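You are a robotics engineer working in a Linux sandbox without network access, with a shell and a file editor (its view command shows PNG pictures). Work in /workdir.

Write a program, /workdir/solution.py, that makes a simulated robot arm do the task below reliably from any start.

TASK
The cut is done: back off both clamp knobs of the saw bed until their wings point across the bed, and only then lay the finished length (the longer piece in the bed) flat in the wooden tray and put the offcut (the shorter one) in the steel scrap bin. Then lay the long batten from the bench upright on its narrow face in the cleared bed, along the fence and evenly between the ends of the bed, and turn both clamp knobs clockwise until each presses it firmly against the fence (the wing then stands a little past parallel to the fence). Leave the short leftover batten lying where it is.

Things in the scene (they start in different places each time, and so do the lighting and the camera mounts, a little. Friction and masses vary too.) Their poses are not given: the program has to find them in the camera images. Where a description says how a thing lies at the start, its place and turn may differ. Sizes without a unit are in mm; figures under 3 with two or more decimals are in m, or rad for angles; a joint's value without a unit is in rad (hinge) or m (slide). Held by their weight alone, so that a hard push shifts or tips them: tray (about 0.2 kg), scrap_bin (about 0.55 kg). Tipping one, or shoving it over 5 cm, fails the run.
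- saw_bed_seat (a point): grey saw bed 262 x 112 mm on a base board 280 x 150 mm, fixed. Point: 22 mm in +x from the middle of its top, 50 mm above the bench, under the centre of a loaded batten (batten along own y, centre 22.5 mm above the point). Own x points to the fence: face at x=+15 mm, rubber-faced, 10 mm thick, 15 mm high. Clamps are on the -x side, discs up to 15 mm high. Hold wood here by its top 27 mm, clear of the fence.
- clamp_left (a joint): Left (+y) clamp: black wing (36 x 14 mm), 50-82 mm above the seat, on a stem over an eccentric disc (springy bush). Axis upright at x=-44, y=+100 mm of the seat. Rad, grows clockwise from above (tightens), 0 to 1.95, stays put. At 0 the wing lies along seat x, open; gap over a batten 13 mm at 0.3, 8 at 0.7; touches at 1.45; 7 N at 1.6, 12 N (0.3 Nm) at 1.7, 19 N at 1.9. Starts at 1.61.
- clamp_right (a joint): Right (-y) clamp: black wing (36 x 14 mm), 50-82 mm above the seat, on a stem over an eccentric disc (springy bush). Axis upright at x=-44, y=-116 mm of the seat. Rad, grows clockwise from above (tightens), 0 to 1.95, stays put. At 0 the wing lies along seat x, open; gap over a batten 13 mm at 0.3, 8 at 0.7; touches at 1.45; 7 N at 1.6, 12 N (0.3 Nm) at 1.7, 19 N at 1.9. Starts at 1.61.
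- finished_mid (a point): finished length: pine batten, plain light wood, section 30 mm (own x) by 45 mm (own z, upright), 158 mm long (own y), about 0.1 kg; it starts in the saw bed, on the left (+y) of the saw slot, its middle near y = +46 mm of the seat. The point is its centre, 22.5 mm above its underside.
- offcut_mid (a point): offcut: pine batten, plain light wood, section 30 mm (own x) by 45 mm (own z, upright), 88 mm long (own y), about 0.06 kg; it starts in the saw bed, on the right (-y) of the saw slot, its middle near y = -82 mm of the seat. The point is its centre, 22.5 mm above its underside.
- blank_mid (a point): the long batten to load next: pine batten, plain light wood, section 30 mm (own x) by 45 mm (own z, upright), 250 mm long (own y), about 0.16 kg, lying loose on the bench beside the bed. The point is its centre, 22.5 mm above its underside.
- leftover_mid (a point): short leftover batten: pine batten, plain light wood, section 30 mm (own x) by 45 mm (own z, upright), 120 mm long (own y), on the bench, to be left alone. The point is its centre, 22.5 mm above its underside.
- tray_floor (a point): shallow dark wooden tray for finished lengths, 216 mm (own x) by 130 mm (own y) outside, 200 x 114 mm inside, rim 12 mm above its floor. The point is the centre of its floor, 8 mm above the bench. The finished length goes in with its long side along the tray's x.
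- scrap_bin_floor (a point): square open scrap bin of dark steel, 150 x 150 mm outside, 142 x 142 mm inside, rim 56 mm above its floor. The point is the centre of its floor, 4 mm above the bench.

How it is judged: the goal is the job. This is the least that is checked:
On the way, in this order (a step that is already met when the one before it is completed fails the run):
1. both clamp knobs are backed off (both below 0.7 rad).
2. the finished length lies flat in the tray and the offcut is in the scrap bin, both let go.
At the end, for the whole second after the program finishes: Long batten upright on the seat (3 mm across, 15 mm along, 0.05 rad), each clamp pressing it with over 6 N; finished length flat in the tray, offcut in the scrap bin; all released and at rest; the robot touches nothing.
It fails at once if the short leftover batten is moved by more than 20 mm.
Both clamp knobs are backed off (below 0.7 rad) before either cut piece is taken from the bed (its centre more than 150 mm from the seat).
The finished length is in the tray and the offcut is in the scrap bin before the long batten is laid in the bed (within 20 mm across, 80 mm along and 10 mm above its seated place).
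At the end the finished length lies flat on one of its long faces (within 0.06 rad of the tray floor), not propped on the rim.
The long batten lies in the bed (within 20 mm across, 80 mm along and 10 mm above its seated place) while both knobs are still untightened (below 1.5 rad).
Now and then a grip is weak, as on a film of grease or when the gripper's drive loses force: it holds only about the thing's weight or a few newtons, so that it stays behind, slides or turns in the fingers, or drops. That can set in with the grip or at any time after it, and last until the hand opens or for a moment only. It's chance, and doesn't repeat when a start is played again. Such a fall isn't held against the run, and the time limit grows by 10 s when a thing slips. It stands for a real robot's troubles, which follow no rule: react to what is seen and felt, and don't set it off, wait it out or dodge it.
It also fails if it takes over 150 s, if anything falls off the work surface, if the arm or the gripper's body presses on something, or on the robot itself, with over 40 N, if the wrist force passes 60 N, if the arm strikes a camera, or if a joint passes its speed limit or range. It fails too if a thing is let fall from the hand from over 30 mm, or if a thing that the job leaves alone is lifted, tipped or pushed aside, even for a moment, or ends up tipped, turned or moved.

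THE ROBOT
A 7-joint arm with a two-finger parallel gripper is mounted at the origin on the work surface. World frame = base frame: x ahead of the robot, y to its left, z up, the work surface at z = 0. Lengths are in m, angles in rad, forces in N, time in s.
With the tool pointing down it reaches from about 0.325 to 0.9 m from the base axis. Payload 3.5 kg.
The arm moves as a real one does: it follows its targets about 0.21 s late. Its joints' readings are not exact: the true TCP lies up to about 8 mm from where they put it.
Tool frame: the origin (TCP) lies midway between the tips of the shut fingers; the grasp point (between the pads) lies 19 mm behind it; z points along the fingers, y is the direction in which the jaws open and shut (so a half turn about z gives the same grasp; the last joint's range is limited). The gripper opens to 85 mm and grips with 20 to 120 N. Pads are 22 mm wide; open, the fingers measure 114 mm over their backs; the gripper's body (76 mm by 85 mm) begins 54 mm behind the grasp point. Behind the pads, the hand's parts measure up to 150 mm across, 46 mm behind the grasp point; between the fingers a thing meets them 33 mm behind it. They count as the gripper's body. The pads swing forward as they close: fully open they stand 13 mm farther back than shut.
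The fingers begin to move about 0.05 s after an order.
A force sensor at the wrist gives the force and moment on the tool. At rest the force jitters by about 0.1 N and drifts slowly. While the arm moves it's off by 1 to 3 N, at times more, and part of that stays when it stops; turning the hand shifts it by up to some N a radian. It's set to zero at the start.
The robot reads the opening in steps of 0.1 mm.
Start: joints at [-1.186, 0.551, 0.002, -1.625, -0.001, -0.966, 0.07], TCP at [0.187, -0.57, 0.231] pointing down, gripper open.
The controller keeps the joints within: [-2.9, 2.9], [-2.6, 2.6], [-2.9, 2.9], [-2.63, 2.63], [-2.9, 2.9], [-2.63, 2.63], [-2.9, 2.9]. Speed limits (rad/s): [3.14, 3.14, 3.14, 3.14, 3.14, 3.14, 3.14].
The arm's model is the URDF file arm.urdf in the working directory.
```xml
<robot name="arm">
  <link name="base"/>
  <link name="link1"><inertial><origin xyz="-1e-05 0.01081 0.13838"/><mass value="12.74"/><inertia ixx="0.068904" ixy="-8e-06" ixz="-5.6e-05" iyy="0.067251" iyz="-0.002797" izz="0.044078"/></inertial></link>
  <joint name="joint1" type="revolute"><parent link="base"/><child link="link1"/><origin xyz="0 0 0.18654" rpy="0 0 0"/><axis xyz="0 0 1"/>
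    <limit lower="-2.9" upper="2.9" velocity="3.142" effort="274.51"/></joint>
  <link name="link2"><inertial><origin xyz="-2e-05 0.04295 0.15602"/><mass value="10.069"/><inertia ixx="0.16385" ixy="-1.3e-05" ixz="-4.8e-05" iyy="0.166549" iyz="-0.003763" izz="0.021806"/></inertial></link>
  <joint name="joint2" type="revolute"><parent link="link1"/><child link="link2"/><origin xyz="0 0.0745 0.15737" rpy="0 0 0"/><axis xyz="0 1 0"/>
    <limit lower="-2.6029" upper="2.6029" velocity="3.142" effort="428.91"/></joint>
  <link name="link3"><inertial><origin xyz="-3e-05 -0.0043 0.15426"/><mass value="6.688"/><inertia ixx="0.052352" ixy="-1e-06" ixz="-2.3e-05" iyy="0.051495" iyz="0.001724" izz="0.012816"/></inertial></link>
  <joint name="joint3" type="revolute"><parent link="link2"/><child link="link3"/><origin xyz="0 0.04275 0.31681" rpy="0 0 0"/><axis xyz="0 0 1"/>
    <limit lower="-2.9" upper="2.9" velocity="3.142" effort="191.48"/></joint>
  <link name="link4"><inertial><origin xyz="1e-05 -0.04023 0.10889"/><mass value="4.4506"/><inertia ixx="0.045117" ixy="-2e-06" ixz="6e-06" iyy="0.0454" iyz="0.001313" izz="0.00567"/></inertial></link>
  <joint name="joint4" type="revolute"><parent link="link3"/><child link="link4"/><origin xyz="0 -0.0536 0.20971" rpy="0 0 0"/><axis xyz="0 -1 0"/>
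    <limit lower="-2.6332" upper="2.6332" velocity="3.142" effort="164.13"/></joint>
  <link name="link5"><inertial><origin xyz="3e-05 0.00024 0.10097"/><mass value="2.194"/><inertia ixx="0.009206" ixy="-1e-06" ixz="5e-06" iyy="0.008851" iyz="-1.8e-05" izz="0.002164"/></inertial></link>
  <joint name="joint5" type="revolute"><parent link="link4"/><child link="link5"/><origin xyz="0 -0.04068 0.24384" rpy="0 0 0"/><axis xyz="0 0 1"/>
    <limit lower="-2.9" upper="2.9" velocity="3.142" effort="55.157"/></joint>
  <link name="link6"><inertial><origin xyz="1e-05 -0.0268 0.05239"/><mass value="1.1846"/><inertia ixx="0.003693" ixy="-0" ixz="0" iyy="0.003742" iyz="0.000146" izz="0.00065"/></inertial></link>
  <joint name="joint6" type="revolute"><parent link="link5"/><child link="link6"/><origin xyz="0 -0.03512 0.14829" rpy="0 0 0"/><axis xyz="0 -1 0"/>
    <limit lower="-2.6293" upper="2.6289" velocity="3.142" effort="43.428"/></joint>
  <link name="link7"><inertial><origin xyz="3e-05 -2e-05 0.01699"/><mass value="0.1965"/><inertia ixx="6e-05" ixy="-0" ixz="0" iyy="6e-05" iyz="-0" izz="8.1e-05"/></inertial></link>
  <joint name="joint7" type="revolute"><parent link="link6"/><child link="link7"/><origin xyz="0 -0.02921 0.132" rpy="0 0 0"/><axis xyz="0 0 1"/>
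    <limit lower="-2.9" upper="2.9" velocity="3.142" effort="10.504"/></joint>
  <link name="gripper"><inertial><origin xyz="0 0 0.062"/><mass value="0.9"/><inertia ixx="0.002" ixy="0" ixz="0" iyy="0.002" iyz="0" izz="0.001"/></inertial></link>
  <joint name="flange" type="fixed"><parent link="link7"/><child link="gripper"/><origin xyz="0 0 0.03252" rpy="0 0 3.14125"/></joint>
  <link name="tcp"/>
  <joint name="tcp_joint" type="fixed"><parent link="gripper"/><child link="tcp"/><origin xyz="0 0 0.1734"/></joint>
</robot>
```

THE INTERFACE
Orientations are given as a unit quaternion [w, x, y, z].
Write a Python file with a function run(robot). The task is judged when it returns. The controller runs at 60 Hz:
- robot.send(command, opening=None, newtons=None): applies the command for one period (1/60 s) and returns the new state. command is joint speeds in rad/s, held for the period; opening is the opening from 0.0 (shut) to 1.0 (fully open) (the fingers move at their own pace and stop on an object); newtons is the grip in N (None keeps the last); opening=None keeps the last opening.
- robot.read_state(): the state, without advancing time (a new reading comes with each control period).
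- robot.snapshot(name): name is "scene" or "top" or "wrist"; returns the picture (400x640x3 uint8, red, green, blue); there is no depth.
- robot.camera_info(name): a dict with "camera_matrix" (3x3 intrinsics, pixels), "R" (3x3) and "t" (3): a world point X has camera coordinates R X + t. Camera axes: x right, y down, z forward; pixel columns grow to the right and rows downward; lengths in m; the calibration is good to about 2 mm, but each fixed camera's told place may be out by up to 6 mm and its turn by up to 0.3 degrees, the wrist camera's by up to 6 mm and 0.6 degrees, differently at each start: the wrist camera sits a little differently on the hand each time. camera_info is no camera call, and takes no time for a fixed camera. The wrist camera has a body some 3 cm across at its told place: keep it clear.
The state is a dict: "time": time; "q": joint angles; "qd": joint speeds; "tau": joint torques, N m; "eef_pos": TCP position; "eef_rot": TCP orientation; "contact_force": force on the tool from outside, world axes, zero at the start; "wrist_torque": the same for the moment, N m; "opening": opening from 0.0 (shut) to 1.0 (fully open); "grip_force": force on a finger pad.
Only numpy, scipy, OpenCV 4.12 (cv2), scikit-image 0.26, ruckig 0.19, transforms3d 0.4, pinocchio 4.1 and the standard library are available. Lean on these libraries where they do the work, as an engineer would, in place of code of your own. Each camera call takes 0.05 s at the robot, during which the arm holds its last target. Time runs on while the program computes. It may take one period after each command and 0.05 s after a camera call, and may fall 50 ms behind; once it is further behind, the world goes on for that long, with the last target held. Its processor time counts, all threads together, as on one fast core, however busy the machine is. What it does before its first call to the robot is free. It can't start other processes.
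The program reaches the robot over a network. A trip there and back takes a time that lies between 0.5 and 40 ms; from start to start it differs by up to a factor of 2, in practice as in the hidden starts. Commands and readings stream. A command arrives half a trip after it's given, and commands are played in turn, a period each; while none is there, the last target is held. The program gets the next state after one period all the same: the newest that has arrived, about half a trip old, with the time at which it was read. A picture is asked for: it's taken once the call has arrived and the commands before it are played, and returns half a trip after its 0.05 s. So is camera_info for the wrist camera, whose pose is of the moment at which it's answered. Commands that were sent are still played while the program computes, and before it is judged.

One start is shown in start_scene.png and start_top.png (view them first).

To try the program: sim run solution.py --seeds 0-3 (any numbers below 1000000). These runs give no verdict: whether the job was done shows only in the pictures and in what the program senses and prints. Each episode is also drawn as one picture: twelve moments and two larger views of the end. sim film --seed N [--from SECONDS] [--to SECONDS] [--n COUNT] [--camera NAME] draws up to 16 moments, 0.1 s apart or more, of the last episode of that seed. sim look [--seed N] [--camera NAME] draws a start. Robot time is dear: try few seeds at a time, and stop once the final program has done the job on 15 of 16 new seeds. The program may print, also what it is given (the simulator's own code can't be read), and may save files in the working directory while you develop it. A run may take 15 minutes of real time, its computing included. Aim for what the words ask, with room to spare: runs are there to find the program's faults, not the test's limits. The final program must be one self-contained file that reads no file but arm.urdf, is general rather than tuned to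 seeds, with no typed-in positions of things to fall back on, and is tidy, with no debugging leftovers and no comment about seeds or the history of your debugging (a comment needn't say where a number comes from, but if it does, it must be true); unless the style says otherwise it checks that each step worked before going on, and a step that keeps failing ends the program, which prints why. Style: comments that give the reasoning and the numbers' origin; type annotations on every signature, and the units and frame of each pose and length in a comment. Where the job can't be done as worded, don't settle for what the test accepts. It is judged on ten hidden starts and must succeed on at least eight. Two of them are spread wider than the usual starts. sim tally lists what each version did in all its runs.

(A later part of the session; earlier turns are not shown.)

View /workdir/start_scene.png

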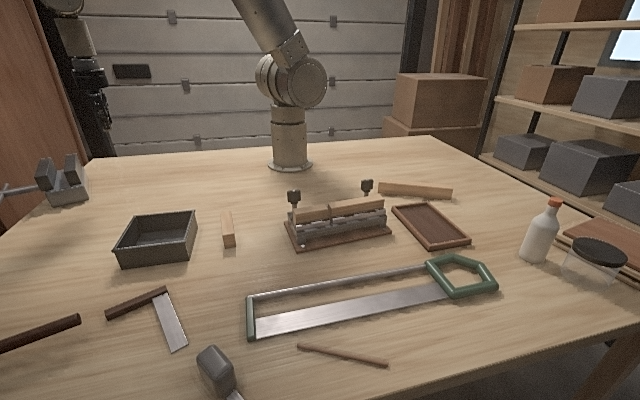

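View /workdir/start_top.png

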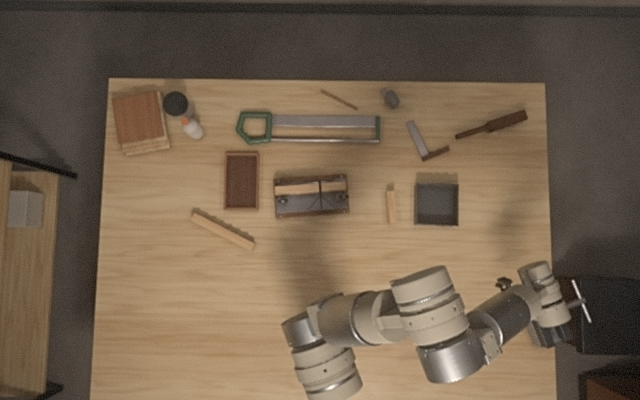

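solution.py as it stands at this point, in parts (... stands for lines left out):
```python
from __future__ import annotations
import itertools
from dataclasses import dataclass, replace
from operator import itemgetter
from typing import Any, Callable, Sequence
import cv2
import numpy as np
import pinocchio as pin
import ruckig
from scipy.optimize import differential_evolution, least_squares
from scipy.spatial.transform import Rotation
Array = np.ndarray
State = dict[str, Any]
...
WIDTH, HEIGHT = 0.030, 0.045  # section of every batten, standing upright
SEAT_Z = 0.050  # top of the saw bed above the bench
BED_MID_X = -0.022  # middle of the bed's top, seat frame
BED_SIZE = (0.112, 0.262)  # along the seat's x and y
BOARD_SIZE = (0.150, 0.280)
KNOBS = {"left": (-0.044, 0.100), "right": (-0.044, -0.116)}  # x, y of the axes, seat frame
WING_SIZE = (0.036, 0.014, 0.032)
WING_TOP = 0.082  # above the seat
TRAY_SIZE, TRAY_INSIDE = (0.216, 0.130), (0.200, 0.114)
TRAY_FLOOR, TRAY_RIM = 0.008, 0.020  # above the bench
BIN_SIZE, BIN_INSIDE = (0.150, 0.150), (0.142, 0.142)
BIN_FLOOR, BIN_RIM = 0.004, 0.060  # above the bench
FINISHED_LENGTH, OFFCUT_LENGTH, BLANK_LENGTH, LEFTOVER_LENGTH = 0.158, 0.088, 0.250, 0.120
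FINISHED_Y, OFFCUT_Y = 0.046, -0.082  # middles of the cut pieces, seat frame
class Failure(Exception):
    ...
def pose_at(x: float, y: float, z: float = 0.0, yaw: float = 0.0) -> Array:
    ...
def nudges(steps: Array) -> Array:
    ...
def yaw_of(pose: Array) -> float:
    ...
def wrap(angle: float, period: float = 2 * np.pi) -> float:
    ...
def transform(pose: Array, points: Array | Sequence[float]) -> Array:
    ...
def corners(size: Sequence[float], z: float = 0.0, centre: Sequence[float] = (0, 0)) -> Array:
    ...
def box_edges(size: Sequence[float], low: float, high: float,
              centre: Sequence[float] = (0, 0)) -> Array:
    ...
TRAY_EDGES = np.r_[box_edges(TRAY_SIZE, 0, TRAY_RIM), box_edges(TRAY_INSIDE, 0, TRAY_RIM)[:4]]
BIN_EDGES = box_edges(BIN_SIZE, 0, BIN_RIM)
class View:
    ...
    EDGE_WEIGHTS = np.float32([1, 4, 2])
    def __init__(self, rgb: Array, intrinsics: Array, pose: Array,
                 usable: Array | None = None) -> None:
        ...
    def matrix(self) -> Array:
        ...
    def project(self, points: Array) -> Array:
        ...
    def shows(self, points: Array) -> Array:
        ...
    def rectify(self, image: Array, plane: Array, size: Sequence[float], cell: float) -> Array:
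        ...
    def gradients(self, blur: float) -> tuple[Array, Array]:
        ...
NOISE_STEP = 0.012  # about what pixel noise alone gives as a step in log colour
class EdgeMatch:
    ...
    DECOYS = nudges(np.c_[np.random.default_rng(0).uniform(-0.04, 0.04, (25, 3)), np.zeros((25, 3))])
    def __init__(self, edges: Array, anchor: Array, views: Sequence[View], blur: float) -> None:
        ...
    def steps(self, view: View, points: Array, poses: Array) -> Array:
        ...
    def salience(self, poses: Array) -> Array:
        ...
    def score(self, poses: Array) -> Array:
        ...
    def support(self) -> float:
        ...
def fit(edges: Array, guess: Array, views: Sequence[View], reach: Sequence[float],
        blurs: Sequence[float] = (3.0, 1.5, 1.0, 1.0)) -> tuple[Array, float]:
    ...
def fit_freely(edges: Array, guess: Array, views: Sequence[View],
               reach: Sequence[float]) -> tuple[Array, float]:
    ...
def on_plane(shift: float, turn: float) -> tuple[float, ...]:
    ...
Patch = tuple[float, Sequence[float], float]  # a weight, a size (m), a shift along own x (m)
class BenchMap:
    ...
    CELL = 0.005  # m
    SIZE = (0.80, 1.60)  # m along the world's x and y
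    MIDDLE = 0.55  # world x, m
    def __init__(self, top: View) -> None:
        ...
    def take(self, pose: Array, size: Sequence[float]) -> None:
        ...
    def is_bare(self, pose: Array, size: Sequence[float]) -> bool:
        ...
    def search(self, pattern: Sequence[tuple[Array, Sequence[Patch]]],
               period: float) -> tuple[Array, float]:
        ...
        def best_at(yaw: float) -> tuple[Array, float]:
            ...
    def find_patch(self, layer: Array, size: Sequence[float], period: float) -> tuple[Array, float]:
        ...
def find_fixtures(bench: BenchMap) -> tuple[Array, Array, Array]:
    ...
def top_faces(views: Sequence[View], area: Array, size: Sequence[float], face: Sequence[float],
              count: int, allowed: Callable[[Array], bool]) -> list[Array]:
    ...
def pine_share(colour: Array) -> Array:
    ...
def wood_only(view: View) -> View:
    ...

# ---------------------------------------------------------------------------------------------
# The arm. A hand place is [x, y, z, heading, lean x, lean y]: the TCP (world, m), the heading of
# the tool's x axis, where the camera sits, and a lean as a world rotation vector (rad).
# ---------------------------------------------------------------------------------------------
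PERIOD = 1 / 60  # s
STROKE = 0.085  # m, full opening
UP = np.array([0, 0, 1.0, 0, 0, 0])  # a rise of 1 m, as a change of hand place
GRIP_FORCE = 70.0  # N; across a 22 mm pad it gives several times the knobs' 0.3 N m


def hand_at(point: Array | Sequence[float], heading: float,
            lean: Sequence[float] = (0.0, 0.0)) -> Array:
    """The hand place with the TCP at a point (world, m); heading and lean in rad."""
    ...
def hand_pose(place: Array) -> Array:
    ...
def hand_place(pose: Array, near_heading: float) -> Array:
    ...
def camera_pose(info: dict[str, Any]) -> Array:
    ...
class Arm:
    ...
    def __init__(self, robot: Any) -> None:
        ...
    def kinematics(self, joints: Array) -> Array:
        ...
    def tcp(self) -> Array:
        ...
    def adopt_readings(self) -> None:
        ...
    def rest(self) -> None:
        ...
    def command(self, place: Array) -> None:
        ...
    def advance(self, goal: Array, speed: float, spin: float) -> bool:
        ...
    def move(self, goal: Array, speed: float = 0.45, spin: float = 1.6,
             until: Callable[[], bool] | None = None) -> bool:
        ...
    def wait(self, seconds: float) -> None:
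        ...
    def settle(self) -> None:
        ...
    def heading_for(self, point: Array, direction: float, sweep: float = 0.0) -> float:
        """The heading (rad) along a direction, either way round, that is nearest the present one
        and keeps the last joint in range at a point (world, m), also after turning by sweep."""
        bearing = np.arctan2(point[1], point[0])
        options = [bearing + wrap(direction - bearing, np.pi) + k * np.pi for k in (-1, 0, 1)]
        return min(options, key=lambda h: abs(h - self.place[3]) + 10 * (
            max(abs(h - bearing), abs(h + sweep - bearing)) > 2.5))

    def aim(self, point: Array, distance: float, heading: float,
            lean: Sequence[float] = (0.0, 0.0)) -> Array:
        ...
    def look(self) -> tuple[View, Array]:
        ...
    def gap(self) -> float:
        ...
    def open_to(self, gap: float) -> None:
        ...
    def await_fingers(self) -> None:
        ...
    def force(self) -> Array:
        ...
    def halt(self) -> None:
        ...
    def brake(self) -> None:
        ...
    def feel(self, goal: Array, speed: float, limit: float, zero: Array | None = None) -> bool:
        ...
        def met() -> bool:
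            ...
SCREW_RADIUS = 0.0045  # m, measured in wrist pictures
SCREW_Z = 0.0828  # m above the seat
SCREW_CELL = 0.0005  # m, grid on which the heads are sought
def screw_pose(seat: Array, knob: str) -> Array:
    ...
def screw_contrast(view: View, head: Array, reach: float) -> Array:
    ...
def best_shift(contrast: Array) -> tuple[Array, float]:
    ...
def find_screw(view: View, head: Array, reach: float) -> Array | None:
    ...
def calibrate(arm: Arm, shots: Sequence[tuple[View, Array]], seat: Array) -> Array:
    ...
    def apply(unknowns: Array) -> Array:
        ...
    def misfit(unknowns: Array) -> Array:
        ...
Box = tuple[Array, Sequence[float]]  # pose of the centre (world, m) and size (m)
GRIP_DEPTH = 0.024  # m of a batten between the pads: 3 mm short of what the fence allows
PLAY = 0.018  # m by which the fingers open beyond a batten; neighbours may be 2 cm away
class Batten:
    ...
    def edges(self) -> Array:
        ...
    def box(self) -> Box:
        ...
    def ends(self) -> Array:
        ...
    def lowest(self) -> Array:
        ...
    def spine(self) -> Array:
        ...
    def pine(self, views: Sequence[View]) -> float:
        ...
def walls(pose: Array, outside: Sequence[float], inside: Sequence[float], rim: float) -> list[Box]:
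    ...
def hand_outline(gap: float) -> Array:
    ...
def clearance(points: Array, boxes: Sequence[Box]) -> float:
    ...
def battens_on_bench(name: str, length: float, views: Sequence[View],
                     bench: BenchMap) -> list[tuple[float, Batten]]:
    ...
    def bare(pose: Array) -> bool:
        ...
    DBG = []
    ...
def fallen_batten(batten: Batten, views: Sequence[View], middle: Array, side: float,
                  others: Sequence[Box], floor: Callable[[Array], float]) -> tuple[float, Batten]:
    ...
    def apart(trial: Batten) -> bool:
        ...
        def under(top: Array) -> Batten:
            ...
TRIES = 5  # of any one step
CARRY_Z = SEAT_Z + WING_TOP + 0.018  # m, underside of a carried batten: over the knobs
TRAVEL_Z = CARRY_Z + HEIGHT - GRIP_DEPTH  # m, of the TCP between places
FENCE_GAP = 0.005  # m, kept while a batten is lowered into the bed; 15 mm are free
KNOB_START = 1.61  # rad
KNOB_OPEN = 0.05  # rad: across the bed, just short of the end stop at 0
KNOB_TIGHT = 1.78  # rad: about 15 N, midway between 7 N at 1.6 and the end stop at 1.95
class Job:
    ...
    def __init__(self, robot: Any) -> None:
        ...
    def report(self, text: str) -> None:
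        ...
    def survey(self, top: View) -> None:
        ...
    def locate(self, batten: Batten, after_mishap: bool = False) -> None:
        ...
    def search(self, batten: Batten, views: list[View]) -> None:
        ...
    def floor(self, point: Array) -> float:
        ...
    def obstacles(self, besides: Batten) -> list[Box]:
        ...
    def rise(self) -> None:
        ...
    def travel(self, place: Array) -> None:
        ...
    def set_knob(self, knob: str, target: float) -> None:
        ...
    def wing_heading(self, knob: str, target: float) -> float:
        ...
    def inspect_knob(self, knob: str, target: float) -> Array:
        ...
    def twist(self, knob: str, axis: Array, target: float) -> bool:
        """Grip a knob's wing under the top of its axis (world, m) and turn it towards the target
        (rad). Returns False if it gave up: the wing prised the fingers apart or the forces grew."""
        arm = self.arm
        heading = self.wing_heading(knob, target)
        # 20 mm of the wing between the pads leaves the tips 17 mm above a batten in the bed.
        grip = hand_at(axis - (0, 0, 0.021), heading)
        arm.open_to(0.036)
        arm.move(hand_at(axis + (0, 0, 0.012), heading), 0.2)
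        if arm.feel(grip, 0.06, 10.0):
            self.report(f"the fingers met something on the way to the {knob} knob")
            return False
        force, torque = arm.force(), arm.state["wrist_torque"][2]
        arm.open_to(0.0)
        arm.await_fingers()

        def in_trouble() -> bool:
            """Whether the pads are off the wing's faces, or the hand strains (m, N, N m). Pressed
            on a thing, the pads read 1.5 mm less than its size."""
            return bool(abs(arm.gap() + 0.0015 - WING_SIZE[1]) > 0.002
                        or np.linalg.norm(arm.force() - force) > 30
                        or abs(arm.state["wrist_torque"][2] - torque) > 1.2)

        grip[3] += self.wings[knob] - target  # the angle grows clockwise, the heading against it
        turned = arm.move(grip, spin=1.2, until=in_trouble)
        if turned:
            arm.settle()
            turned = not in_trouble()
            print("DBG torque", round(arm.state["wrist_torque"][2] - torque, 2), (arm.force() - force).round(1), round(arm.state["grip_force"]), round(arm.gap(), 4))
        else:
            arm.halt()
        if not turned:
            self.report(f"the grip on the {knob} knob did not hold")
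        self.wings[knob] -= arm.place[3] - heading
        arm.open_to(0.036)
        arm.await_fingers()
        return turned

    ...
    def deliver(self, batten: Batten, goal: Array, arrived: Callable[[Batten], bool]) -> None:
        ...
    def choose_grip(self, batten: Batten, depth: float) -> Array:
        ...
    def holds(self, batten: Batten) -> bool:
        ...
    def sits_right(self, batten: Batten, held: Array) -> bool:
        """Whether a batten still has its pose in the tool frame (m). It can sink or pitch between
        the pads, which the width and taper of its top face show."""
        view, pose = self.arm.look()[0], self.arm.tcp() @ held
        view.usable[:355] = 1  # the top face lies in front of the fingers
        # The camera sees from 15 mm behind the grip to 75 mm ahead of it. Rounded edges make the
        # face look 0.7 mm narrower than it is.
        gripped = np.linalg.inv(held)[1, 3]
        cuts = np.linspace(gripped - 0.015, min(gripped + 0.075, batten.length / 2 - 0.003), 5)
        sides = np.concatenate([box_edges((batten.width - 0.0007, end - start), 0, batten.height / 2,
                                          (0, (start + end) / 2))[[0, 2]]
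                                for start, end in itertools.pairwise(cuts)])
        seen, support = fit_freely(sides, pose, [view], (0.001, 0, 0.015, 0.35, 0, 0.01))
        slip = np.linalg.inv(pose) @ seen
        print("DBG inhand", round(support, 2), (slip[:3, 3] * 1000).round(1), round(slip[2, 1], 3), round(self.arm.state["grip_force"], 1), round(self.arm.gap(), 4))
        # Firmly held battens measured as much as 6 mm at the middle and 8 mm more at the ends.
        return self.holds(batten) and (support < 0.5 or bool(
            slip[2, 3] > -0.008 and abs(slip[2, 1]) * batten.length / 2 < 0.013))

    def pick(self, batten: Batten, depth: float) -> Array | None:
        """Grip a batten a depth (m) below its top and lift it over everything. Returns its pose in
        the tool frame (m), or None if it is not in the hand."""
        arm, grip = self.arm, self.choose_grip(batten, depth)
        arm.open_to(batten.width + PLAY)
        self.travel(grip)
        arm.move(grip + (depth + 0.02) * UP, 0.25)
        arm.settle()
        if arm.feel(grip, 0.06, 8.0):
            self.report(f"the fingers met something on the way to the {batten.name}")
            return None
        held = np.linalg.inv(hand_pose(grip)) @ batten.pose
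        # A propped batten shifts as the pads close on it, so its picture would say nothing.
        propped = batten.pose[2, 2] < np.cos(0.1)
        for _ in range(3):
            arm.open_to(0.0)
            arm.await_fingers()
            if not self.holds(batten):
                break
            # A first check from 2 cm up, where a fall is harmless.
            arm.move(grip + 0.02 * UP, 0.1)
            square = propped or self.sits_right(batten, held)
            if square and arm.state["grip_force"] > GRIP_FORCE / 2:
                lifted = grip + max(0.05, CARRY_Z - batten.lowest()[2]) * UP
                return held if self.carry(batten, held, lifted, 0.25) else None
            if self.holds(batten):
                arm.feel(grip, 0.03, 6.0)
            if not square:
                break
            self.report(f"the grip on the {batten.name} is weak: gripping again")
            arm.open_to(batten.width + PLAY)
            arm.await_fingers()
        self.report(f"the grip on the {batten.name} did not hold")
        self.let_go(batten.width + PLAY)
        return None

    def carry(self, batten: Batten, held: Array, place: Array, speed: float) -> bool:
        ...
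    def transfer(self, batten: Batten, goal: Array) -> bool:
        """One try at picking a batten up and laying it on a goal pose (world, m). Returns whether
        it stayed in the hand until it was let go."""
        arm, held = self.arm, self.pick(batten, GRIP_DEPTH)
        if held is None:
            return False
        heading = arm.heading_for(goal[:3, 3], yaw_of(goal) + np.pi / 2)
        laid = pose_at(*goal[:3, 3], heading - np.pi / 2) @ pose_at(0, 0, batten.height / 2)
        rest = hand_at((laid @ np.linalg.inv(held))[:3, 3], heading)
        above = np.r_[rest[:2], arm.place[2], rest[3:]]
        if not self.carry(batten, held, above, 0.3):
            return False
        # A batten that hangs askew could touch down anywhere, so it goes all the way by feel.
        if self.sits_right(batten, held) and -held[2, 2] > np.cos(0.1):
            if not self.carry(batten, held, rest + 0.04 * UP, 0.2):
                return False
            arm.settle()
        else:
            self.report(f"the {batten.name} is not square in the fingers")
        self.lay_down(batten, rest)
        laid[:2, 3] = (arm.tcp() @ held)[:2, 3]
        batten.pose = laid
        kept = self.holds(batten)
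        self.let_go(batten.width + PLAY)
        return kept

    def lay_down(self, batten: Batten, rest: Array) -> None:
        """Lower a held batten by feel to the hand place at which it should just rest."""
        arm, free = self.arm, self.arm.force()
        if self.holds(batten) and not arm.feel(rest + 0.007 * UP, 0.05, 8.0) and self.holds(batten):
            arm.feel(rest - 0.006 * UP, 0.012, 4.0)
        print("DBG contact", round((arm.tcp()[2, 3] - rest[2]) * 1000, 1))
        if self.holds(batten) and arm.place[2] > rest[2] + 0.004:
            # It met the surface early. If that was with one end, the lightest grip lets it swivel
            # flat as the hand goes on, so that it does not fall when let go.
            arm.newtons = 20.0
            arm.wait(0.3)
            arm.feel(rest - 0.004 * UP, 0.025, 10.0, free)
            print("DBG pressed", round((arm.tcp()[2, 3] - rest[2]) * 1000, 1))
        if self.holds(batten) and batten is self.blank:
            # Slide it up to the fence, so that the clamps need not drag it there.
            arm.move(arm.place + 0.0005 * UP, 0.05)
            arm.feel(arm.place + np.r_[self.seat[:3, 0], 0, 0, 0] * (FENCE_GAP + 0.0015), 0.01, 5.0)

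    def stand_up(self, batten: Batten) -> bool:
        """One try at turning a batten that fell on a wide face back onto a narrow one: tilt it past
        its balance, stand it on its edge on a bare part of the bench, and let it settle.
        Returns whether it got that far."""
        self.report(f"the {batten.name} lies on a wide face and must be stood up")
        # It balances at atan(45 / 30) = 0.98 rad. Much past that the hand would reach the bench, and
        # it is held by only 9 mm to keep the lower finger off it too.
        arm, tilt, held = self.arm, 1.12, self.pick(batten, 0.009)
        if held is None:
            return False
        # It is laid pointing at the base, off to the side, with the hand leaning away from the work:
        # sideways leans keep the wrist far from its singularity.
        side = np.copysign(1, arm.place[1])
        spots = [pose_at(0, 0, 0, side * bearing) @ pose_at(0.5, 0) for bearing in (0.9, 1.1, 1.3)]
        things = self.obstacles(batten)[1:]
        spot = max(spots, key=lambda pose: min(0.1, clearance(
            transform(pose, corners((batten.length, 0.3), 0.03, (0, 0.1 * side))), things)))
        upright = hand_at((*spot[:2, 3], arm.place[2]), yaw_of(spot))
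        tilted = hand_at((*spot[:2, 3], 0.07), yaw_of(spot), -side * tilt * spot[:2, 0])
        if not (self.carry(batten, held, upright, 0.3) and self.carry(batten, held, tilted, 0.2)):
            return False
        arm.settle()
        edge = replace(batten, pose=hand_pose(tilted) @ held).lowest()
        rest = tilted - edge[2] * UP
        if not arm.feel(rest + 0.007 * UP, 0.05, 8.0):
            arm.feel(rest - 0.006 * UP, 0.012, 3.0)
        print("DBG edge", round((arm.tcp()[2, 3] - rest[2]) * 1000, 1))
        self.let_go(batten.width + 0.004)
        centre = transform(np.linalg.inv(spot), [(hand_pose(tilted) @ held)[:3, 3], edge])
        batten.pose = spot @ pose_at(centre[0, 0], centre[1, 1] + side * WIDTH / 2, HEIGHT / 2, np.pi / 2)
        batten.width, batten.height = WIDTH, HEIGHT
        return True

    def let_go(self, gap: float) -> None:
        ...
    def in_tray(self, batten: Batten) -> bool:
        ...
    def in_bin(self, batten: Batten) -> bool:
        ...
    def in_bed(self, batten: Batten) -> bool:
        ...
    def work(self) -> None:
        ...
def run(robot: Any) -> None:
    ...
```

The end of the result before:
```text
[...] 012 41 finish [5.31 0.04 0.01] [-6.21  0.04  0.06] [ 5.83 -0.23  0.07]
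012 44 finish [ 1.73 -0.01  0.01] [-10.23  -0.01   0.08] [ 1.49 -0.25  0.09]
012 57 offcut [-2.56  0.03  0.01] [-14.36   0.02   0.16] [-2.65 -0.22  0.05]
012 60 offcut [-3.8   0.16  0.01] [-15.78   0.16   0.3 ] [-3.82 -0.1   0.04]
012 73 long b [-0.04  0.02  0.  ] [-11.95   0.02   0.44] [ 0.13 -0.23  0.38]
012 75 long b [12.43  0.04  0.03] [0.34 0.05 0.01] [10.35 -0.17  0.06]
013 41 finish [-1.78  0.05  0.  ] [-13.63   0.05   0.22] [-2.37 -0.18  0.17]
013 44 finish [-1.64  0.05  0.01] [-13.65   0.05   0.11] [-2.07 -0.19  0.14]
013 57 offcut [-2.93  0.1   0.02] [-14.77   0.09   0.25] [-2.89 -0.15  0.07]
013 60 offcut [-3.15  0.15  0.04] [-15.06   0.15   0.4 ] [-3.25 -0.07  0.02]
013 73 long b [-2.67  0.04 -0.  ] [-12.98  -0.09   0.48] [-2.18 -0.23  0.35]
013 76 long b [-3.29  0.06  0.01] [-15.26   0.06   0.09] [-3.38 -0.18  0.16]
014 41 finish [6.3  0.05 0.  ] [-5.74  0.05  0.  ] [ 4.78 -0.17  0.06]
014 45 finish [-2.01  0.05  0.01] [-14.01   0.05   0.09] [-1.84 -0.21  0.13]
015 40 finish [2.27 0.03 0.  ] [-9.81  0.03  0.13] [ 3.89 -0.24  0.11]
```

```bash
cd /workdir; python3 - <<'E'
exec(open('dev/ed.py').read())
rep("        seen, support = fit_freely(sides","    def pick",'''        seen, _ = fit_freely(sides, pose, [view], (0.0015, 0, 0.015, 0.35, 0, 0.01))
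        unmoved, _ = fit_freely(sides, pose, [view], (0.0015, 0, 0.002, 0.02, 0, 0.01))
        slip = np.linalg.inv(pose) @ seen
        gain = np.diff(EdgeMatch(sides, pose, [view], 1.0).score(np.array([unmoved, seen])))[0]
        print("DBG inhand", round(gain, 2), (slip[:3, 3] * 1000).round(1), round(slip[2, 1], 3), round(self.arm.state["grip_force"], 1), round(self.arm.gap(), 4))
        # Grain and shadows can suggest a slip, but then it hardly fits better than none.
        large = slip[2, 3] < -0.008 or abs(slip[2, 1]) * batten.length / 2 > 0.013
        return self.holds(batten) and not (large and gain > 0.05)

''')
sub("UP = np.array","FEEL_SPEED = 0.03  # m/s; the arm's lag was measured to add about 1 N per mm/s to a hard contact\nUP = np.array")
sub("axis + (0, 0, 0.012), heading), 0.2)\n        if arm.feel(grip, 0.06, 10.0)","axis + (0, 0, 0.005), heading), 0.2)\n        if arm.feel(grip, FEEL_SPEED, 10.0)")
sub("(depth + 0.02) * UP, 0.25)","(depth + 0.012) * UP, 0.25)")
sub("arm.feel(grip, 0.06, 8.0)","arm.feel(grip, FEEL_SPEED, 8.0)")
sub("arm.feel(grip, 0.03, 6.0)","arm.feel(grip, 0.02, 6.0)")
sub("rest + 0.04 * UP, 0.2)","rest + 0.035 * UP, 0.2)")
sub("0.007 * UP, 0.05, 8.0)","0.007 * UP, FEEL_SPEED, 8.0)")
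sub("UP, 0.025, 10.0, free)","UP, 0.02, 10.0, free)")
sub('''abs(h - self.place[3]) + 10 * (
            max(abs(h - bearing), abs(h + sweep - bearing)) > 2.5))''','''abs(h - self.place[3]) + 100 * max(
            2.4, abs(h - bearing), abs(h + sweep - bearing)))''')
save()
E
python3 - <<'E'
import pickle,glob,numpy as np
for f in sorted(glob.glob('data/run*')):
    log=pickle.load(open(f,'rb'))[0]; o=[]; cur=[]
    for s,op,n in log:
        if s['grip_force']>10 and abs(s['opening']*85-12.4)<1: cur.append((s['q'][6],s['wrist_torque'][2]))
        elif cur:
            c=np.array(cur); cur=[]; d=c[:,0]-c[0,0]
            if d[-1]>1: o.append((round(c[(d>d[-1]-.15)&(d<d[-1]-.02),1].mean()-c[(d>d[-1]-.7)&(d<d[-1]-.45),1].mean(),2)))
    if o: print(f,np.array(o))
E
cat solution.py | sed -n 1,720p
```

```text
data/run001.pkl [0.15 0.15]
data/run003.pkl [0.16 0.17]
data/run007.pkl [0.15 0.15]
data/run010.pkl [0.13 0.13]
data/run011.pkl [0.14 0.14]
data/run012.pkl [0.17 0.17]
data/run013.pkl [0.14 0.14]
from __future__ import annotations

import itertools
from dataclasses import dataclass, replace
from operator import itemgetter
from typing import Any, Callable, Sequence

import cv2
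import numpy as np
import pinocchio as pin
import ruckig
from scipy.optimize import differential_evolution, least_squares
from scipy.spatial.transform import Rotation

Array = np.ndarray
State = dict[str, Any]

cv2.setNumThreads(1)  # all threads' time is charged, so extra ones gain nothing

# ---------------------------------------------------------------------------------------------
# The things, from the task's description. Lengths in m.
# ---------------------------------------------------------------------------------------------
WIDTH, HEIGHT = 0.030, 0.045  # section of every batten, standing upright
SEAT_Z = 0.050  # top of the saw bed above the bench
BED_MID_X = -0.022  # middle of the bed's top, seat frame
BED_SIZE = (0.112, 0.262)  # along the seat's x and y
BOARD_SIZE = (0.150, 0.280)
KNOBS = {"left": (-0.044, 0.100), "right": (-0.044, -0.116)}  # x, y of the axes, seat frame
WING_SIZE = (0.036, 0.014, 0.032)
WING_TOP = 0.082  # above the seat
TRAY_SIZE, TRAY_INSIDE = (0.216, 0.130), (0.200, 0.114)
TRAY_FLOOR, TRAY_RIM = 0.008, 0.020  # above the bench
BIN_SIZE, BIN_INSIDE = (0.150, 0.150), (0.142, 0.142)
BIN_FLOOR, BIN_RIM = 0.004, 0.060  # above the bench
FINISHED_LENGTH, OFFCUT_LENGTH, BLANK_LENGTH, LEFTOVER_LENGTH = 0.158, 0.088, 0.250, 0.120
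FINISHED_Y, OFFCUT_Y = 0.046, -0.082  # middles of the cut pieces, seat frame


class Failure(Exception):
    """A step that kept failing; the message says why."""


# ---------------------------------------------------------------------------------------------
# Geometry. A pose is a 4 x 4 matrix (m) from a thing's own frame to the world.
# ---------------------------------------------------------------------------------------------
def pose_at(x: float, y: float, z: float = 0.0, yaw: float = 0.0) -> Array:
    """Pose at x, y, z (m), turned by yaw (rad) about the vertical."""
    c, s = np.cos(yaw), np.sin(yaw)
    return np.array([[c, -s, 0, x], [s, c, 0, y], [0, 0, 1, z], [0, 0, 0, 1.0]])


def nudges(steps: Array) -> Array:
    """Poses (n, 4, 4) from rows of a shift (m) and a rotation vector (rad)."""
    poses = np.tile(np.eye(4), (len(steps), 1, 1))
    poses[:, :3, :3] = Rotation.from_rotvec(steps[:, 3:]).as_matrix()
    poses[:, :3, 3] = steps[:, :3]
    return poses


def yaw_of(pose: Array) -> float:
    """Heading (rad) of the pose's x axis."""
    return float(np.arctan2(pose[1, 0], pose[0, 0]))


def wrap(angle: float, period: float = 2 * np.pi) -> float:
    """The angle (rad) brought within half a period of zero."""
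    return (angle + period / 2) % period - period / 2


def transform(pose: Array, points: Array | Sequence[float]) -> Array:
    """Points (m) carried from the pose's own frame into its parent frame."""
    return np.asarray(points) @ pose[:3, :3].T + pose[:3, 3]


def corners(size: Sequence[float], z: float = 0.0, centre: Sequence[float] = (0, 0)) -> Array:
    """Corners (4, 3), anticlockwise, of a level rectangle; all in m."""
    signs = np.array([[1, -1], [1, 1], [-1, 1], [-1, -1]])
    return np.c_[signs * np.array(size[:2]) / 2 + centre, np.full(4, z)]


def box_edges(size: Sequence[float], low: float, high: float,
              centre: Sequence[float] = (0, 0)) -> Array:
    """Edges of a box between two heights (m, own frame), as (n, 4, 3): both ends, then the
    normals of the two faces that tell whether a camera sees the edge. The top four come first."""
    top, bottom = corners(size, high, centre), corners(size, low, centre)
    sides = np.array([[1, 0, 0], [0, 1, 0], [-1, 0, 0], [0, -1, 0]])
    up = np.array([0, 0, 1])
    return np.array([[top[i], top[(i + 1) % 4], sides[i], up] for i in range(4)]
                    + [[bottom[i], bottom[(i + 1) % 4], sides[i], sides[i]] for i in range(4)]
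                    + [[bottom[i], top[i], sides[i], sides[i - 1]] for i in range(4)], float)


# Own frames: the tray's and the bin's lie on the bench under their centres, the bed's is the seat.
TRAY_EDGES = np.r_[box_edges(TRAY_SIZE, 0, TRAY_RIM), box_edges(TRAY_INSIDE, 0, TRAY_RIM)[:4]]
BIN_EDGES = box_edges(BIN_SIZE, 0, BIN_RIM)


# ---------------------------------------------------------------------------------------------
# Vision: models of known size are fitted to the colour edges in calibrated pictures.
# ---------------------------------------------------------------------------------------------
class View:
    """A picture with its intrinsics (pixels) and its camera's pose (world, m)."""

    # Pine and bench differ far less in hue than the grain varies in brightness, so the two hue
    # channels count more in an edge.
    EDGE_WEIGHTS = np.float32([1, 4, 2])

    def __init__(self, rgb: Array, intrinsics: Array, pose: Array,
                 usable: Array | None = None) -> None:
        self.rgb, self.intrinsics, self.pose = rgb, intrinsics, pose
        self.usable = np.ones(rgb.shape[:2], np.float32) if usable is None else usable
        # Logarithms turn lighting into an offset; the added 6 keeps noise in black areas small.
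        # Channels: brightness, red over green, green over blue.
        mix = np.float32([[1 / 3, 1 / 3, 1 / 3], [1, -1, 0], [0, 1, -1]])
        self.colour = cv2.transform(np.log(rgb.astype(np.float32) + 6), mix)
        self._gradients: dict[float, tuple[Array, Array]] = {}

    def matrix(self) -> Array:
        """The 3 x 4 projection from the world (m) to pixels."""
        return self.intrinsics @ np.linalg.inv(self.pose)[:3]

    def project(self, points: Array) -> Array:
        """Pixels of world points (m)."""
        matrix = self.matrix()
        image = np.asarray(points) @ matrix[:, :3].T + matrix[:, 3]
        return image[..., :2] / image[..., 2:]

    def shows(self, points: Array) -> Array:
        """Which world points (m) fall inside the picture and clear of the fingers."""
        column, row = np.moveaxis(np.round(self.project(points)).astype(int), -1, 0)
        inside = (row >= 4) & (row < 396) & (column >= 4) & (column < 636)
        return inside & (self.usable[row.clip(0, 399), column.clip(0, 639)] > 0)

    def rectify(self, image: Array, plane: Array, size: Sequence[float], cell: float) -> Array:
        """The image resampled on the x-y plane of a pose (world, m), centred on it: columns
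        along its x, rows along its y, size and cell in m."""
        columns, rows = (round(side / cell) | 1 for side in size)
        grid = np.array([[cell, 0, -cell * (columns // 2)], [0, cell, -cell * (rows // 2)],
                         [0, 0, 0], [0, 0, 1]])
        return cv2.warpPerspective(image, self.matrix() @ plane @ grid, (columns, rows),
                                   flags=cv2.INTER_LINEAR | cv2.WARP_INVERSE_MAP,
                                   borderMode=cv2.BORDER_CONSTANT)

    def gradients(self, blur: float) -> tuple[Array, Array]:
        """Colour gradients along columns and rows, scaled so that a sharp step gives its height
        at any blur (pixels)."""
        if blur not in self._gradients:
            smooth = cv2.GaussianBlur(self.colour * self.EDGE_WEIGHTS, (0, 0), blur)
            scale = np.sqrt(2 * np.pi * (blur**2 + 1)) / 8
            self._gradients[blur] = (cv2.Sobel(smooth, -1, 1, 0, scale=scale),
                                     cv2.Sobel(smooth, -1, 0, 1, scale=scale))
        return self._gradients[blur]


NOISE_STEP = 0.012  # about what pixel noise alone gives as a step in log colour


class EdgeMatch:
    """Compares a model's edges with pictures, at poses (world, m) close to an anchor pose."""

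    # Copies of the model, shifted up to 4 cm off any real edge, tell how rough the background is in
    # each edge's direction: a step along the bench's grain must be far higher to mean anything.
    DECOYS = nudges(np.c_[np.random.default_rng(0).uniform(-0.04, 0.04, (25, 3)), np.zeros((25, 3))])

    def __init__(self, edges: Array, anchor: Array, views: Sequence[View], blur: float) -> None:
        # The gradient is averaged with its sign over stretches of up to 5 cm: noise and crossing
        # grain cancel, while what lies behind an edge may still change along it.
        parts = (np.linalg.norm(edges[:, 1] - edges[:, 0], axis=1) / 0.05).astype(int) + 1
        owner = np.repeat(np.arange(len(edges)), parts)
        share = np.concatenate([(np.arange(6 * n) + 0.5) / (6 * n) for n in parts]).reshape(-1, 6, 1)
        stretches = edges[owner, None, 0] * (1 - share) + edges[owner, None, 1] * share
        self.anchor, self.blur = anchor, blur
        self.sights: list[tuple[View, Array, Array]] = []
        self.owners = owner[:0]
        for view in views:
            eye = transform(np.linalg.inv(anchor), view.pose[:3, 3])
            facing = np.einsum("nfk,nk->nf", edges[:, 2:], eye - edges[:, 0]).max(axis=1) > 0
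            world = transform(anchor, stretches)
            pixels = np.linalg.norm(view.project(world[:, 5]) - view.project(world[:, 0]), axis=1)
            shown = facing[owner] & (view.shows(world).sum(axis=1) >= 4) & (pixels > 10)
            if shown.any():
                points = np.float32(np.insert(stretches[shown].reshape(-1, 3), 3, 1, axis=1).T)
                rough = np.median(self.steps(view, points, anchor @ self.DECOYS), axis=0)
                self.sights.append((view, points, rough + NOISE_STEP))
                self.owners = np.r_[self.owners, owner[shown]]

    def steps(self, view: View, points: Array, poses: Array) -> Array:
        """Colour steps (pose, stretch, channel) across stretches of six points (own frame, m)."""
        image = np.float32(view.matrix() @ poses) @ points
        u, v = image[:, 0] / image[:, 2], image[:, 1] / image[:, 2]
        du, dv = (w[:, 5::6, None] - w[:, ::6, None] for w in (u, v))
        gu, gv = (cv2.resize(cv2.remap(part, u, v, cv2.INTER_LINEAR), du.shape[1::-1],
                             interpolation=cv2.INTER_AREA) for part in view.gradients(self.blur))
        return np.abs(gu * dv - gv * du) / (np.hypot(du, dv) + 1e-6)

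    def salience(self, poses: Array) -> Array:
        """Squared steps (pose, stretch), where 1 is three times the background's roughness."""
        return np.hstack([np.zeros((len(poses), 0))] + [
            ((self.steps(view, points, poses) / rough / 3) ** 2).sum(axis=2)
            for view, points, rough in self.sights])

    def score(self, poses: Array) -> Array:
        """The match at each pose. It mostly counts the stretches that show at all, so that one
        strong foreign edge cannot outweigh many faint true ones; the logarithm sharpens the peak."""
        salience = self.salience(poses)
        worth = salience / (salience + 1) + 0.1 * np.log1p(salience)
        return worth.sum(axis=1) / max(1, len(self.owners))

    def support(self) -> float:
        """From 0 to 1, how well all the edges show at the anchor. A chance fit borrows some edges
        from other things but hardly all, so the weaker two thirds decide. Each of the first four,
        the top face's, that is out of sight counts as weak."""
        salience = self.salience(self.anchor[None])[0]
        shown = salience / (salience + 1)
        each = np.sort([shown[self.owners == edge].mean() if edge in self.owners else 0.3
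                        for edge in set(self.owners) | {0, 1, 2, 3}])
        return float(each[:len(each) * 2 // 3].mean())


def fit(edges: Array, guess: Array, views: Sequence[View], reach: Sequence[float],
        blurs: Sequence[float] = (3.0, 1.5, 1.0, 1.0)) -> tuple[Array, float]:
    """Best pose (world, m) and its support, searched on ever finer grids around a guess. Reach:
    the half ranges, three at most, of shifts (m) along and turns (rad) about the thing's axes."""
    span, best = np.array(reach, float), guess
    for blur in blurs:
        grid = itertools.product(*(np.linspace(-half, half, 9) if half else [0.0] for half in span))
        poses = best @ nudges(np.array(list(grid)))
        best = poses[EdgeMatch(edges, best, views, blur).score(poses).argmax()]
        span /= 3
    return best, EdgeMatch(edges, best, views, 1.0).support()


def fit_freely(edges: Array, guess: Array, views: Sequence[View],
               reach: Sequence[float]) -> tuple[Array, float]:
    """Like fit, but in up to six degrees of freedom, which are too many for a grid."""
    span, best = np.array(reach, float), guess
    for blur in (3.5, 2.0, 1.0):
        match = EdgeMatch(edges, best, views, blur)
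        found = differential_evolution(lambda x: -match.score(match.anchor @ nudges(x.T)),
                                       np.c_[-span, span], x0=np.zeros(6), popsize=12, maxiter=22,
                                       tol=0, vectorized=True, updating="deferred", polish=False,
                                       seed=0)
        best = best @ nudges(found.x[None])[0]
        span /= 2.5
    return best, EdgeMatch(edges, best, views, 1.0).support()


def on_plane(shift: float, turn: float) -> tuple[float, ...]:
    """The reach of a fit for a thing that rests on a known level: shift in m, turn in rad."""
    return (shift, shift, 0, 0, 0, turn)


Patch = tuple[float, Sequence[float], float]  # a weight, a size (m), a shift along own x (m)


class BenchMap:
    """The top camera's picture redrawn on a level grid over the arm's reach, with the bench's
    own colour taken off, for the first rough search."""

    CELL = 0.005  # m
    SIZE = (0.80, 1.60)  # m along the world's x and y
    MIDDLE = 0.55  # world x, m

    def __init__(self, top: View) -> None:
        colour = top.rectify(cv2.GaussianBlur(top.colour, (0, 0), 0.7),
                             pose_at(self.MIDDLE, 0, 0.035), self.SIZE, self.CELL)
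        light, red, yellow = np.moveaxis(colour - np.median(colour, axis=(0, 1)), 2, 0)
        # Soft classes; their levels were read off sample pictures in varied light.
        self.grey = np.clip((-red - yellow - 0.10) / 0.14, 0, 1)
        self.dark = np.clip((-light - 0.10) / 0.5, 0, 1)
        self.brown = np.clip((-light + 5 * red - 2 * yellow - 0.15) / 0.7, 0, 1) * (1 - self.grey)
        rows, columns = np.indices(light.shape)
        self.xy = np.dstack([columns - columns.max() / 2, rows - rows.max() / 2]) * self.CELL
        self.xy[..., 0] += self.MIDDLE
        radius = np.linalg.norm(self.xy, axis=2)
        self.free = (radius > 0.30) & (radius < 0.86)  # where a thing can be worked on
        self.occupied = self.grey > 0.5

    def take(self, pose: Array, size: Sequence[float]) -> None:
        """Mark a rectangle (world pose, size in m) as taken by a thing already found."""
        local = (self.xy - pose[:2, 3]) @ pose[:2, :2]
< truncated lines 289-432 >
...""
    return np.r_[point, heading, lean]


def hand_pose(place: Array) -> Array:
    """The TCP's pose (world, m) at a hand place."""
    pose = pose_at(*place[:4]) @ np.diag([1.0, -1, -1, 1])
    pose[:3, :3] = pin.exp3(np.array([place[4], place[5], 0.0])) @ pose[:3, :3]
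    return pose


def hand_place(pose: Array, near_heading: float) -> Array:
    """The hand place of a TCP pose (world, m), its heading within a half turn of the one given."""
    axis = np.cross([0, 0, -1], pose[:3, 2])
    lean = axis / np.sinc(np.arccos(np.clip(-pose[2, 2], -1, 1)) / np.pi)
    heading = yaw_of(pin.exp3(-lean) @ pose[:3, :3])
    return hand_at(pose[:3, 3], near_heading + wrap(heading - near_heading), lean[:2])


def camera_pose(info: dict[str, Any]) -> Array:
    """A camera's pose (world, m) from its camera_info."""
    return np.linalg.inv(np.r_[np.c_[info["R"], info["t"]], [[0, 0, 0, 1]]])


class Arm:
    """Straight-line motion of the hand, the gripper, and the wrist camera."""

    def __init__(self, robot: Any) -> None:
        self.model = pin.buildModelFromUrdf("arm.urdf")
        self.data = self.model.createData()
        self.tcp_frame = self.model.getFrameId("tcp")
        self.robot = robot
        self.state: State = robot.read_state()
        self.joint_error = np.zeros(7)  # rad, true angle less reading; set by the calibration
        info = robot.camera_info("wrist")
        self.intrinsics = np.array(info["camera_matrix"])
        self.mount = np.linalg.inv(self.tcp()) @ camera_pose(info)  # camera in the tool frame, m
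        self.opening, self.newtons = 1.0, GRIP_FORCE  # as ordered
        self.planner = ruckig.Ruckig(6, PERIOD)
        self.plan, self.step = ruckig.InputParameter(6), ruckig.OutputParameter(6)
        self.plan.synchronization = ruckig.Synchronization.Phase  # keeps moves straight
        self.adopt_readings()

    def kinematics(self, joints: Array) -> Array:
        """TCP pose (world, m) at true joint angles (rad)."""
        pin.framesForwardKinematics(self.model, self.data, joints)
        return self.data.oMf[self.tcp_frame].homogeneous.copy()

    def tcp(self) -> Array:
        """The measured TCP pose (world, m)."""
        return self.kinematics(self.state["q"] + self.joint_error)

    def adopt_readings(self) -> None:
        """At rest, take the readings as the commanded joints: speeds are all that is sent, so
        the controller's own target is otherwise unknown."""
        self.joints = np.array(self.state["q"], float)
        self.place = hand_place(self.tcp(), self.joints[0] - self.joints[6])
        self.rest()

    def rest(self) -> None:
        """Restart the planner from standstill at the commanded place."""
        # Rounded like the goals: ruckig fails on moves the size of a rounding error.
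        self.plan.current_position = self.place.round(5).tolist()
        self.plan.current_velocity = self.plan.current_acceleration = [0.0] * 6

    def command(self, place: Array) -> None:
        """Command a hand place for one period."""
        goal, joints = hand_pose(place), self.joints + self.joint_error
        moving = [0, 1, 3, 4, 5, 6]  # the third joint stays still, which keeps the elbow up
        for _ in range(2):
            pose = self.kinematics(joints)
            error = np.r_[goal[:3, 3] - pose[:3, 3], pin.log3(goal[:3, :3] @ pose[:3, :3].T)]
            jacobian = pin.computeFrameJacobian(self.model, self.data, joints, self.tcp_frame,
                                                pin.LOCAL_WORLD_ALIGNED)
            joints[moving] += np.linalg.solve(jacobian[:, moving], error)
        speeds = (joints - self.joint_error - self.joints) / PERIOD
        if np.any(np.abs(joints) > self.model.upperPositionLimit - 0.02):
            raise Failure("the next move would take a joint out of its range")
        speeds /= max(1.0, np.abs(speeds).max() / 2.6)  # rad/s, short of the limit of 3.14
        self.joints += speeds * PERIOD
        self.place = place.copy()
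        self.state = self.robot.send(speeds, self.opening, self.newtons)

    def advance(self, goal: Array, speed: float, spin: float) -> bool:
        """One period of a move to a hand place at up to speed (m/s) and spin (rad/s). Returns
        whether the command has arrived."""
        self.plan.target_position = goal.round(5).tolist()
        self.plan.max_velocity = [speed] * 3 + [spin, 0.7, 0.7]
        self.plan.max_acceleration = [1.2] * 3 + [4.5, 2.0, 2.0]
        self.plan.max_jerk = [8.0] * 3 + [30.0, 15.0, 15.0]
        result = self.planner.update(self.plan, self.step)
        self.step.pass_to_input(self.plan)
        self.command(np.array(self.step.new_position))
        if result == ruckig.Result.Finished:
            self.rest()
        return result == ruckig.Result.Finished

    def move(self, goal: Array, speed: float = 0.45, spin: float = 1.6,
             until: Callable[[], bool] | None = None) -> bool:
        """Move to a hand place; speed in m/s, spin in rad/s. Returns False, without braking,
        as soon as until() holds."""
        while not self.advance(goal, speed, spin):
            if until is not None and until():
                return False
        return True

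    def wait(self, seconds: float) -> None:
        """Hold the commanded place."""
        for _ in range(round(seconds / PERIOD)):
            self.command(self.place)

    def settle(self) -> None:
        """Wait until the arm, which runs 0.21 s behind, has come to rest."""
        self.wait(0.25)
        for _ in range(20):
            before = np.array(self.state["q"])
            self.wait(0.05)
            if np.abs(self.state["q"] - before).max() < 4e-4:  # rad, about 0.2 mm at the hand
                return

    def heading_for(self, point: Array, direction: float, sweep: float = 0.0) -> float:
        """The heading (rad) along a direction, either way round, that is nearest the present one
        and keeps the last joint in range at a point (world, m), also after turning by sweep."""
        bearing = np.arctan2(point[1], point[0])
        options = [bearing + wrap(direction - bearing, np.pi) + k * np.pi for k in (-1, 0, 1)]
        return min(options, key=lambda h: abs(h - self.place[3]) + 100 * max(
            2.4, abs(h - bearing), abs(h + sweep - bearing)))

    def aim(self, point: Array, distance: float, heading: float,
            lean: Sequence[float] = (0.0, 0.0)) -> Array:
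        """The hand place that shows a point (world, m) from a distance (m), a little above the
        picture's middle, clear of the fingers."""
        camera = hand_pose(hand_at((0, 0, 0), heading, lean)) @ self.mount
        return hand_at(point - transform(camera, (0, -0.08 * distance, distance)), heading, lean)

    def look(self) -> tuple[View, Array]:
        """A wrist picture taken at rest, and the joint readings (rad) that go with it."""
        self.settle()
        rgb = self.robot.snapshot("wrist")
        self.wait(PERIOD)
        # The fingers fill the picture's lower corners (pixels, read off sample pictures, with room
        # for the mount's error).
        usable = np.ones(rgb.shape[:2], np.float32)
        gap = max(0, round(120 * self.state["opening"] - 30))
        usable[250:, :333 - gap] = usable[250:, 333 + gap:] = usable[355:] = 0
        return View(rgb, self.intrinsics, self.tcp() @ self.mount, usable), np.array(self.state["q"])

    def gap(self) -> float:
        """The measured distance between the pads (m)."""
        return self.state["opening"] * STROKE

    def open_to(self, gap: float) -> None:
        """Order a distance between the pads (m); they go there during the next moves."""
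        self.opening = min(1.0, gap / STROKE)

    def await_fingers(self) -> None:
        """Wait until the fingers have stopped, on a thing or where they were sent."""
        self.wait(0.15)
        for _ in range(15):
            before = self.gap()
            self.wait(0.1)
            if abs(self.gap() - before) < 0.0003:
                return

    def force(self) -> Array:
        """Force on the tool (world axes, N). Its zero wanders, so only changes count."""
        return np.array(self.state["contact_force"])

    def halt(self) -> None:
        """Stop after a contact: the command runs ahead of the arm, so it is called back to where
        the hand is now."""
        here = hand_place(self.tcp(), self.place[3])
        for _ in range(6):
            self.command(here)
        self.rest()

    def brake(self) -> None:
        """Come to a smooth stop from a move in free space."""
        self.plan.control_interface = ruckig.ControlInterface.Velocity
        self.move(self.place)
        self.plan.control_interface = ruckig.ControlInterface.Position
        self.rest()

    def feel(self, goal: Array, speed: float, limit: float, zero: Array | None = None) -> bool:
        """Move to a hand place at speed (m/s) until the force against the motion is limit (N) over
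        zero (world, N; the present force if not given), or the fingers close by 4 mm, having lost
        what they held. Returns whether it was stopped that way."""
        direction = goal[:3] - self.place[:3]
        direction /= np.linalg.norm(direction) + 1e-9
        start, gap = self.force() if zero is None else zero, self.gap()

        def met() -> bool:
            """Whether there is a reason to stop."""
            return bool((start - self.force()) @ direction > limit
                        or (self.opening == 0 and self.gap() < gap - 0.004))

        self.move(goal, speed, until=met)
        for _ in range(24):  # the arm is still on its way when the command has arrived
            if met():
                self.halt()
                return True
            self.wait(PERIOD)
        return False


# ---------------------------------------------------------------------------------------------
# The knobs' screw heads: bright discs on black, on the knobs' axes, so they serve both to aim at
# the knobs and to calibrate the wrist camera.
# ---------------------------------------------------------------------------------------------
SCREW_RADIUS = 0.0045  # m, measured in wrist pictures
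SCREW_Z = 0.0828  # m above the seat
SCREW_CELL = 0.0005  # m, grid on which the heads are sought


def screw_pose(seat: Array, knob: str) -> Array:
    """Pose (world, m) of a knob's screw head, with the seat's axes."""
    return seat @ pose_at(*KNOBS[knob], SCREW_Z)


def screw_contrast(view: View, head: Array, reach: float) -> Array:
    """For each shift within reach (m) of a head's expected pose (world), how much brighter (log)
    a disc there is than the ring around it, taken on the ring's least favourable half."""
    n = round(0.007 / SCREW_CELL)
    side = 2 * (reach + n * SCREW_CELL)
    patch = view.rectify(np.ascontiguousarray(view.colour[..., 0]), head, (side, side), SCREW_CELL)
    y, x = np.mgrid[-n:n + 1, -n:n + 1] * SCREW_CELL
    radius = np.hypot(x, y)
    disc, ring = radius < SCREW_RADIUS - 0.0005, np.abs(radius - SCREW_RADIUS - 0.0013) < 0.0008
    means = [cv2.filter2D(patch, -1, np.float32(mask / mask.sum()))[n:-n, n:-n]
             for mask in (disc, ring & (x > 0), ring & (x < 0), ring & (y > 0), ring & (y < 0))]
    return means[0] - np.max(means[1:], axis=0)


def best_shift(contrast: Array) -> tuple[Array, float]:
    """The shift (a pose, m) at the peak of a contrast map, and the peak's height."""
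    row, column = np.unravel_index(contrast.argmax(), contrast.shape)
    shift = (np.array([column, row]) - len(contrast) // 2) * SCREW_CELL
    return pose_at(*shift), float(contrast[row, column])


def find_screw(view: View, head: Array, reach: float) -> Array | None:
    """The centre (world, m) of a screw head within reach (m) of its expected pose, if it shows."""
    column, row = np.round(view.project(head[:3, 3])).astype(int)
    if not (12 < row < 388 and 12 < column < 628 and view.usable[row, column]):
        return None
    shift, contrast = best_shift(screw_contrast(view, head, reach))
    if contrast < 0.2:
        return None
    # To a fraction of a pixel: a circle through the steepest darkening along 32 rays.
    head = head @ shift
    angles = np.arange(32) * np.pi / 16
    rays = np.c_[np.cos(angles), np.sin(angles), np.zeros(32)]
    radii = SCREW_RADIUS + np.linspace(-0.002, 0.002, 41)
    pixels = np.float32(view.project(transform(head, rays[:, None] * radii[:, None])))
    grey = np.float32(cv2.cvtColor(view.rgb, cv2.COLOR_RGB2GRAY))
    profiles = cv2.remap(grey, pixels, None, cv2.INTER_CUBIC)
    rim = radii[np.gradient(cv2.blur(profiles, (5, 1)), axis=1).argmin(axis=1)]
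    circle = least_squares(lambda c: (rays[:, :2] @ c[:2] + c[2] - rim) / 0.0002,
                           [0, 0, SCREW_RADIUS], loss="cauchy", x_scale=0.001).x
    return transform(head, (*circle[:2], 0))


def calibrate(arm: Arm, shots: Sequence[tuple[View, Array]], seat: Array) -> Array:
    """Adjust the camera's mount, the joints' errors and the seat's pose (world, m; returned) until
    the screw heads fall where the shots show them. The shots' camera poses are updated."""
    told_mount, rough_seat = arm.mount, seat
    # Expected spreads, about half of the description's limits: mount (m, rad), joints (rad; 3 mrad
    # each add up to some mm at the hand), seat as seen from the top camera (m, rad).
    spreads = np.r_[[0.0035] * 3, [0.006] * 3, [0.003] * 7, 0.02, 0.02, 0.05]

    def apply(unknowns: Array) -> Array:
        """Put a trial solution, in spreads, into the arm and the shots; returns its seat pose."""
        values = unknowns * spreads
        arm.mount, arm.joint_error = told_mount @ nudges(values[None, :6])[0], values[6:13]
        for view, joints in shots:
            view.pose = arm.kinematics(joints + arm.joint_error) @ arm.mount
        return rough_seat @ pose_at(*values[13:15], 0, values[15])

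    def misfit(unknowns: Array) -> Array:
        """Pixel errors in units of 0.3 pixel, damped when large, then the unknowns themselves."""
        trial = apply(unknowns)
        errors = np.ravel([view.project(screw_pose(trial, knob)[:3, 3]) - pixel
                           for view, knob, pixel in sightings]) / 0.3
        return np.r_[errors / (1 + (errors / 3) ** 2) ** 0.3, unknowns]

    solution = np.zeros(len(spreads))
    for reach in (0.030, 0.004):  # m: first all the told errors together, then what is left
        sightings = []
        for view, _ in shots:
            # Both heads are off by about the same shift, which tells them from the board's bolts.
            heads = {knob: screw_pose(seat, knob) for knob in KNOBS}
            both = sum(cv2.dilate(screw_contrast(view, head, reach), np.ones((13, 13)))
                       for head in heads.values())
            shift = best_shift(cv2.blur(both, (9, 9)))[0] if reach > 0.01 else np.eye(4)
            for knob, head in heads.items():
                centre = find_screw(view, head @ shift, min(reach, 0.007))
```

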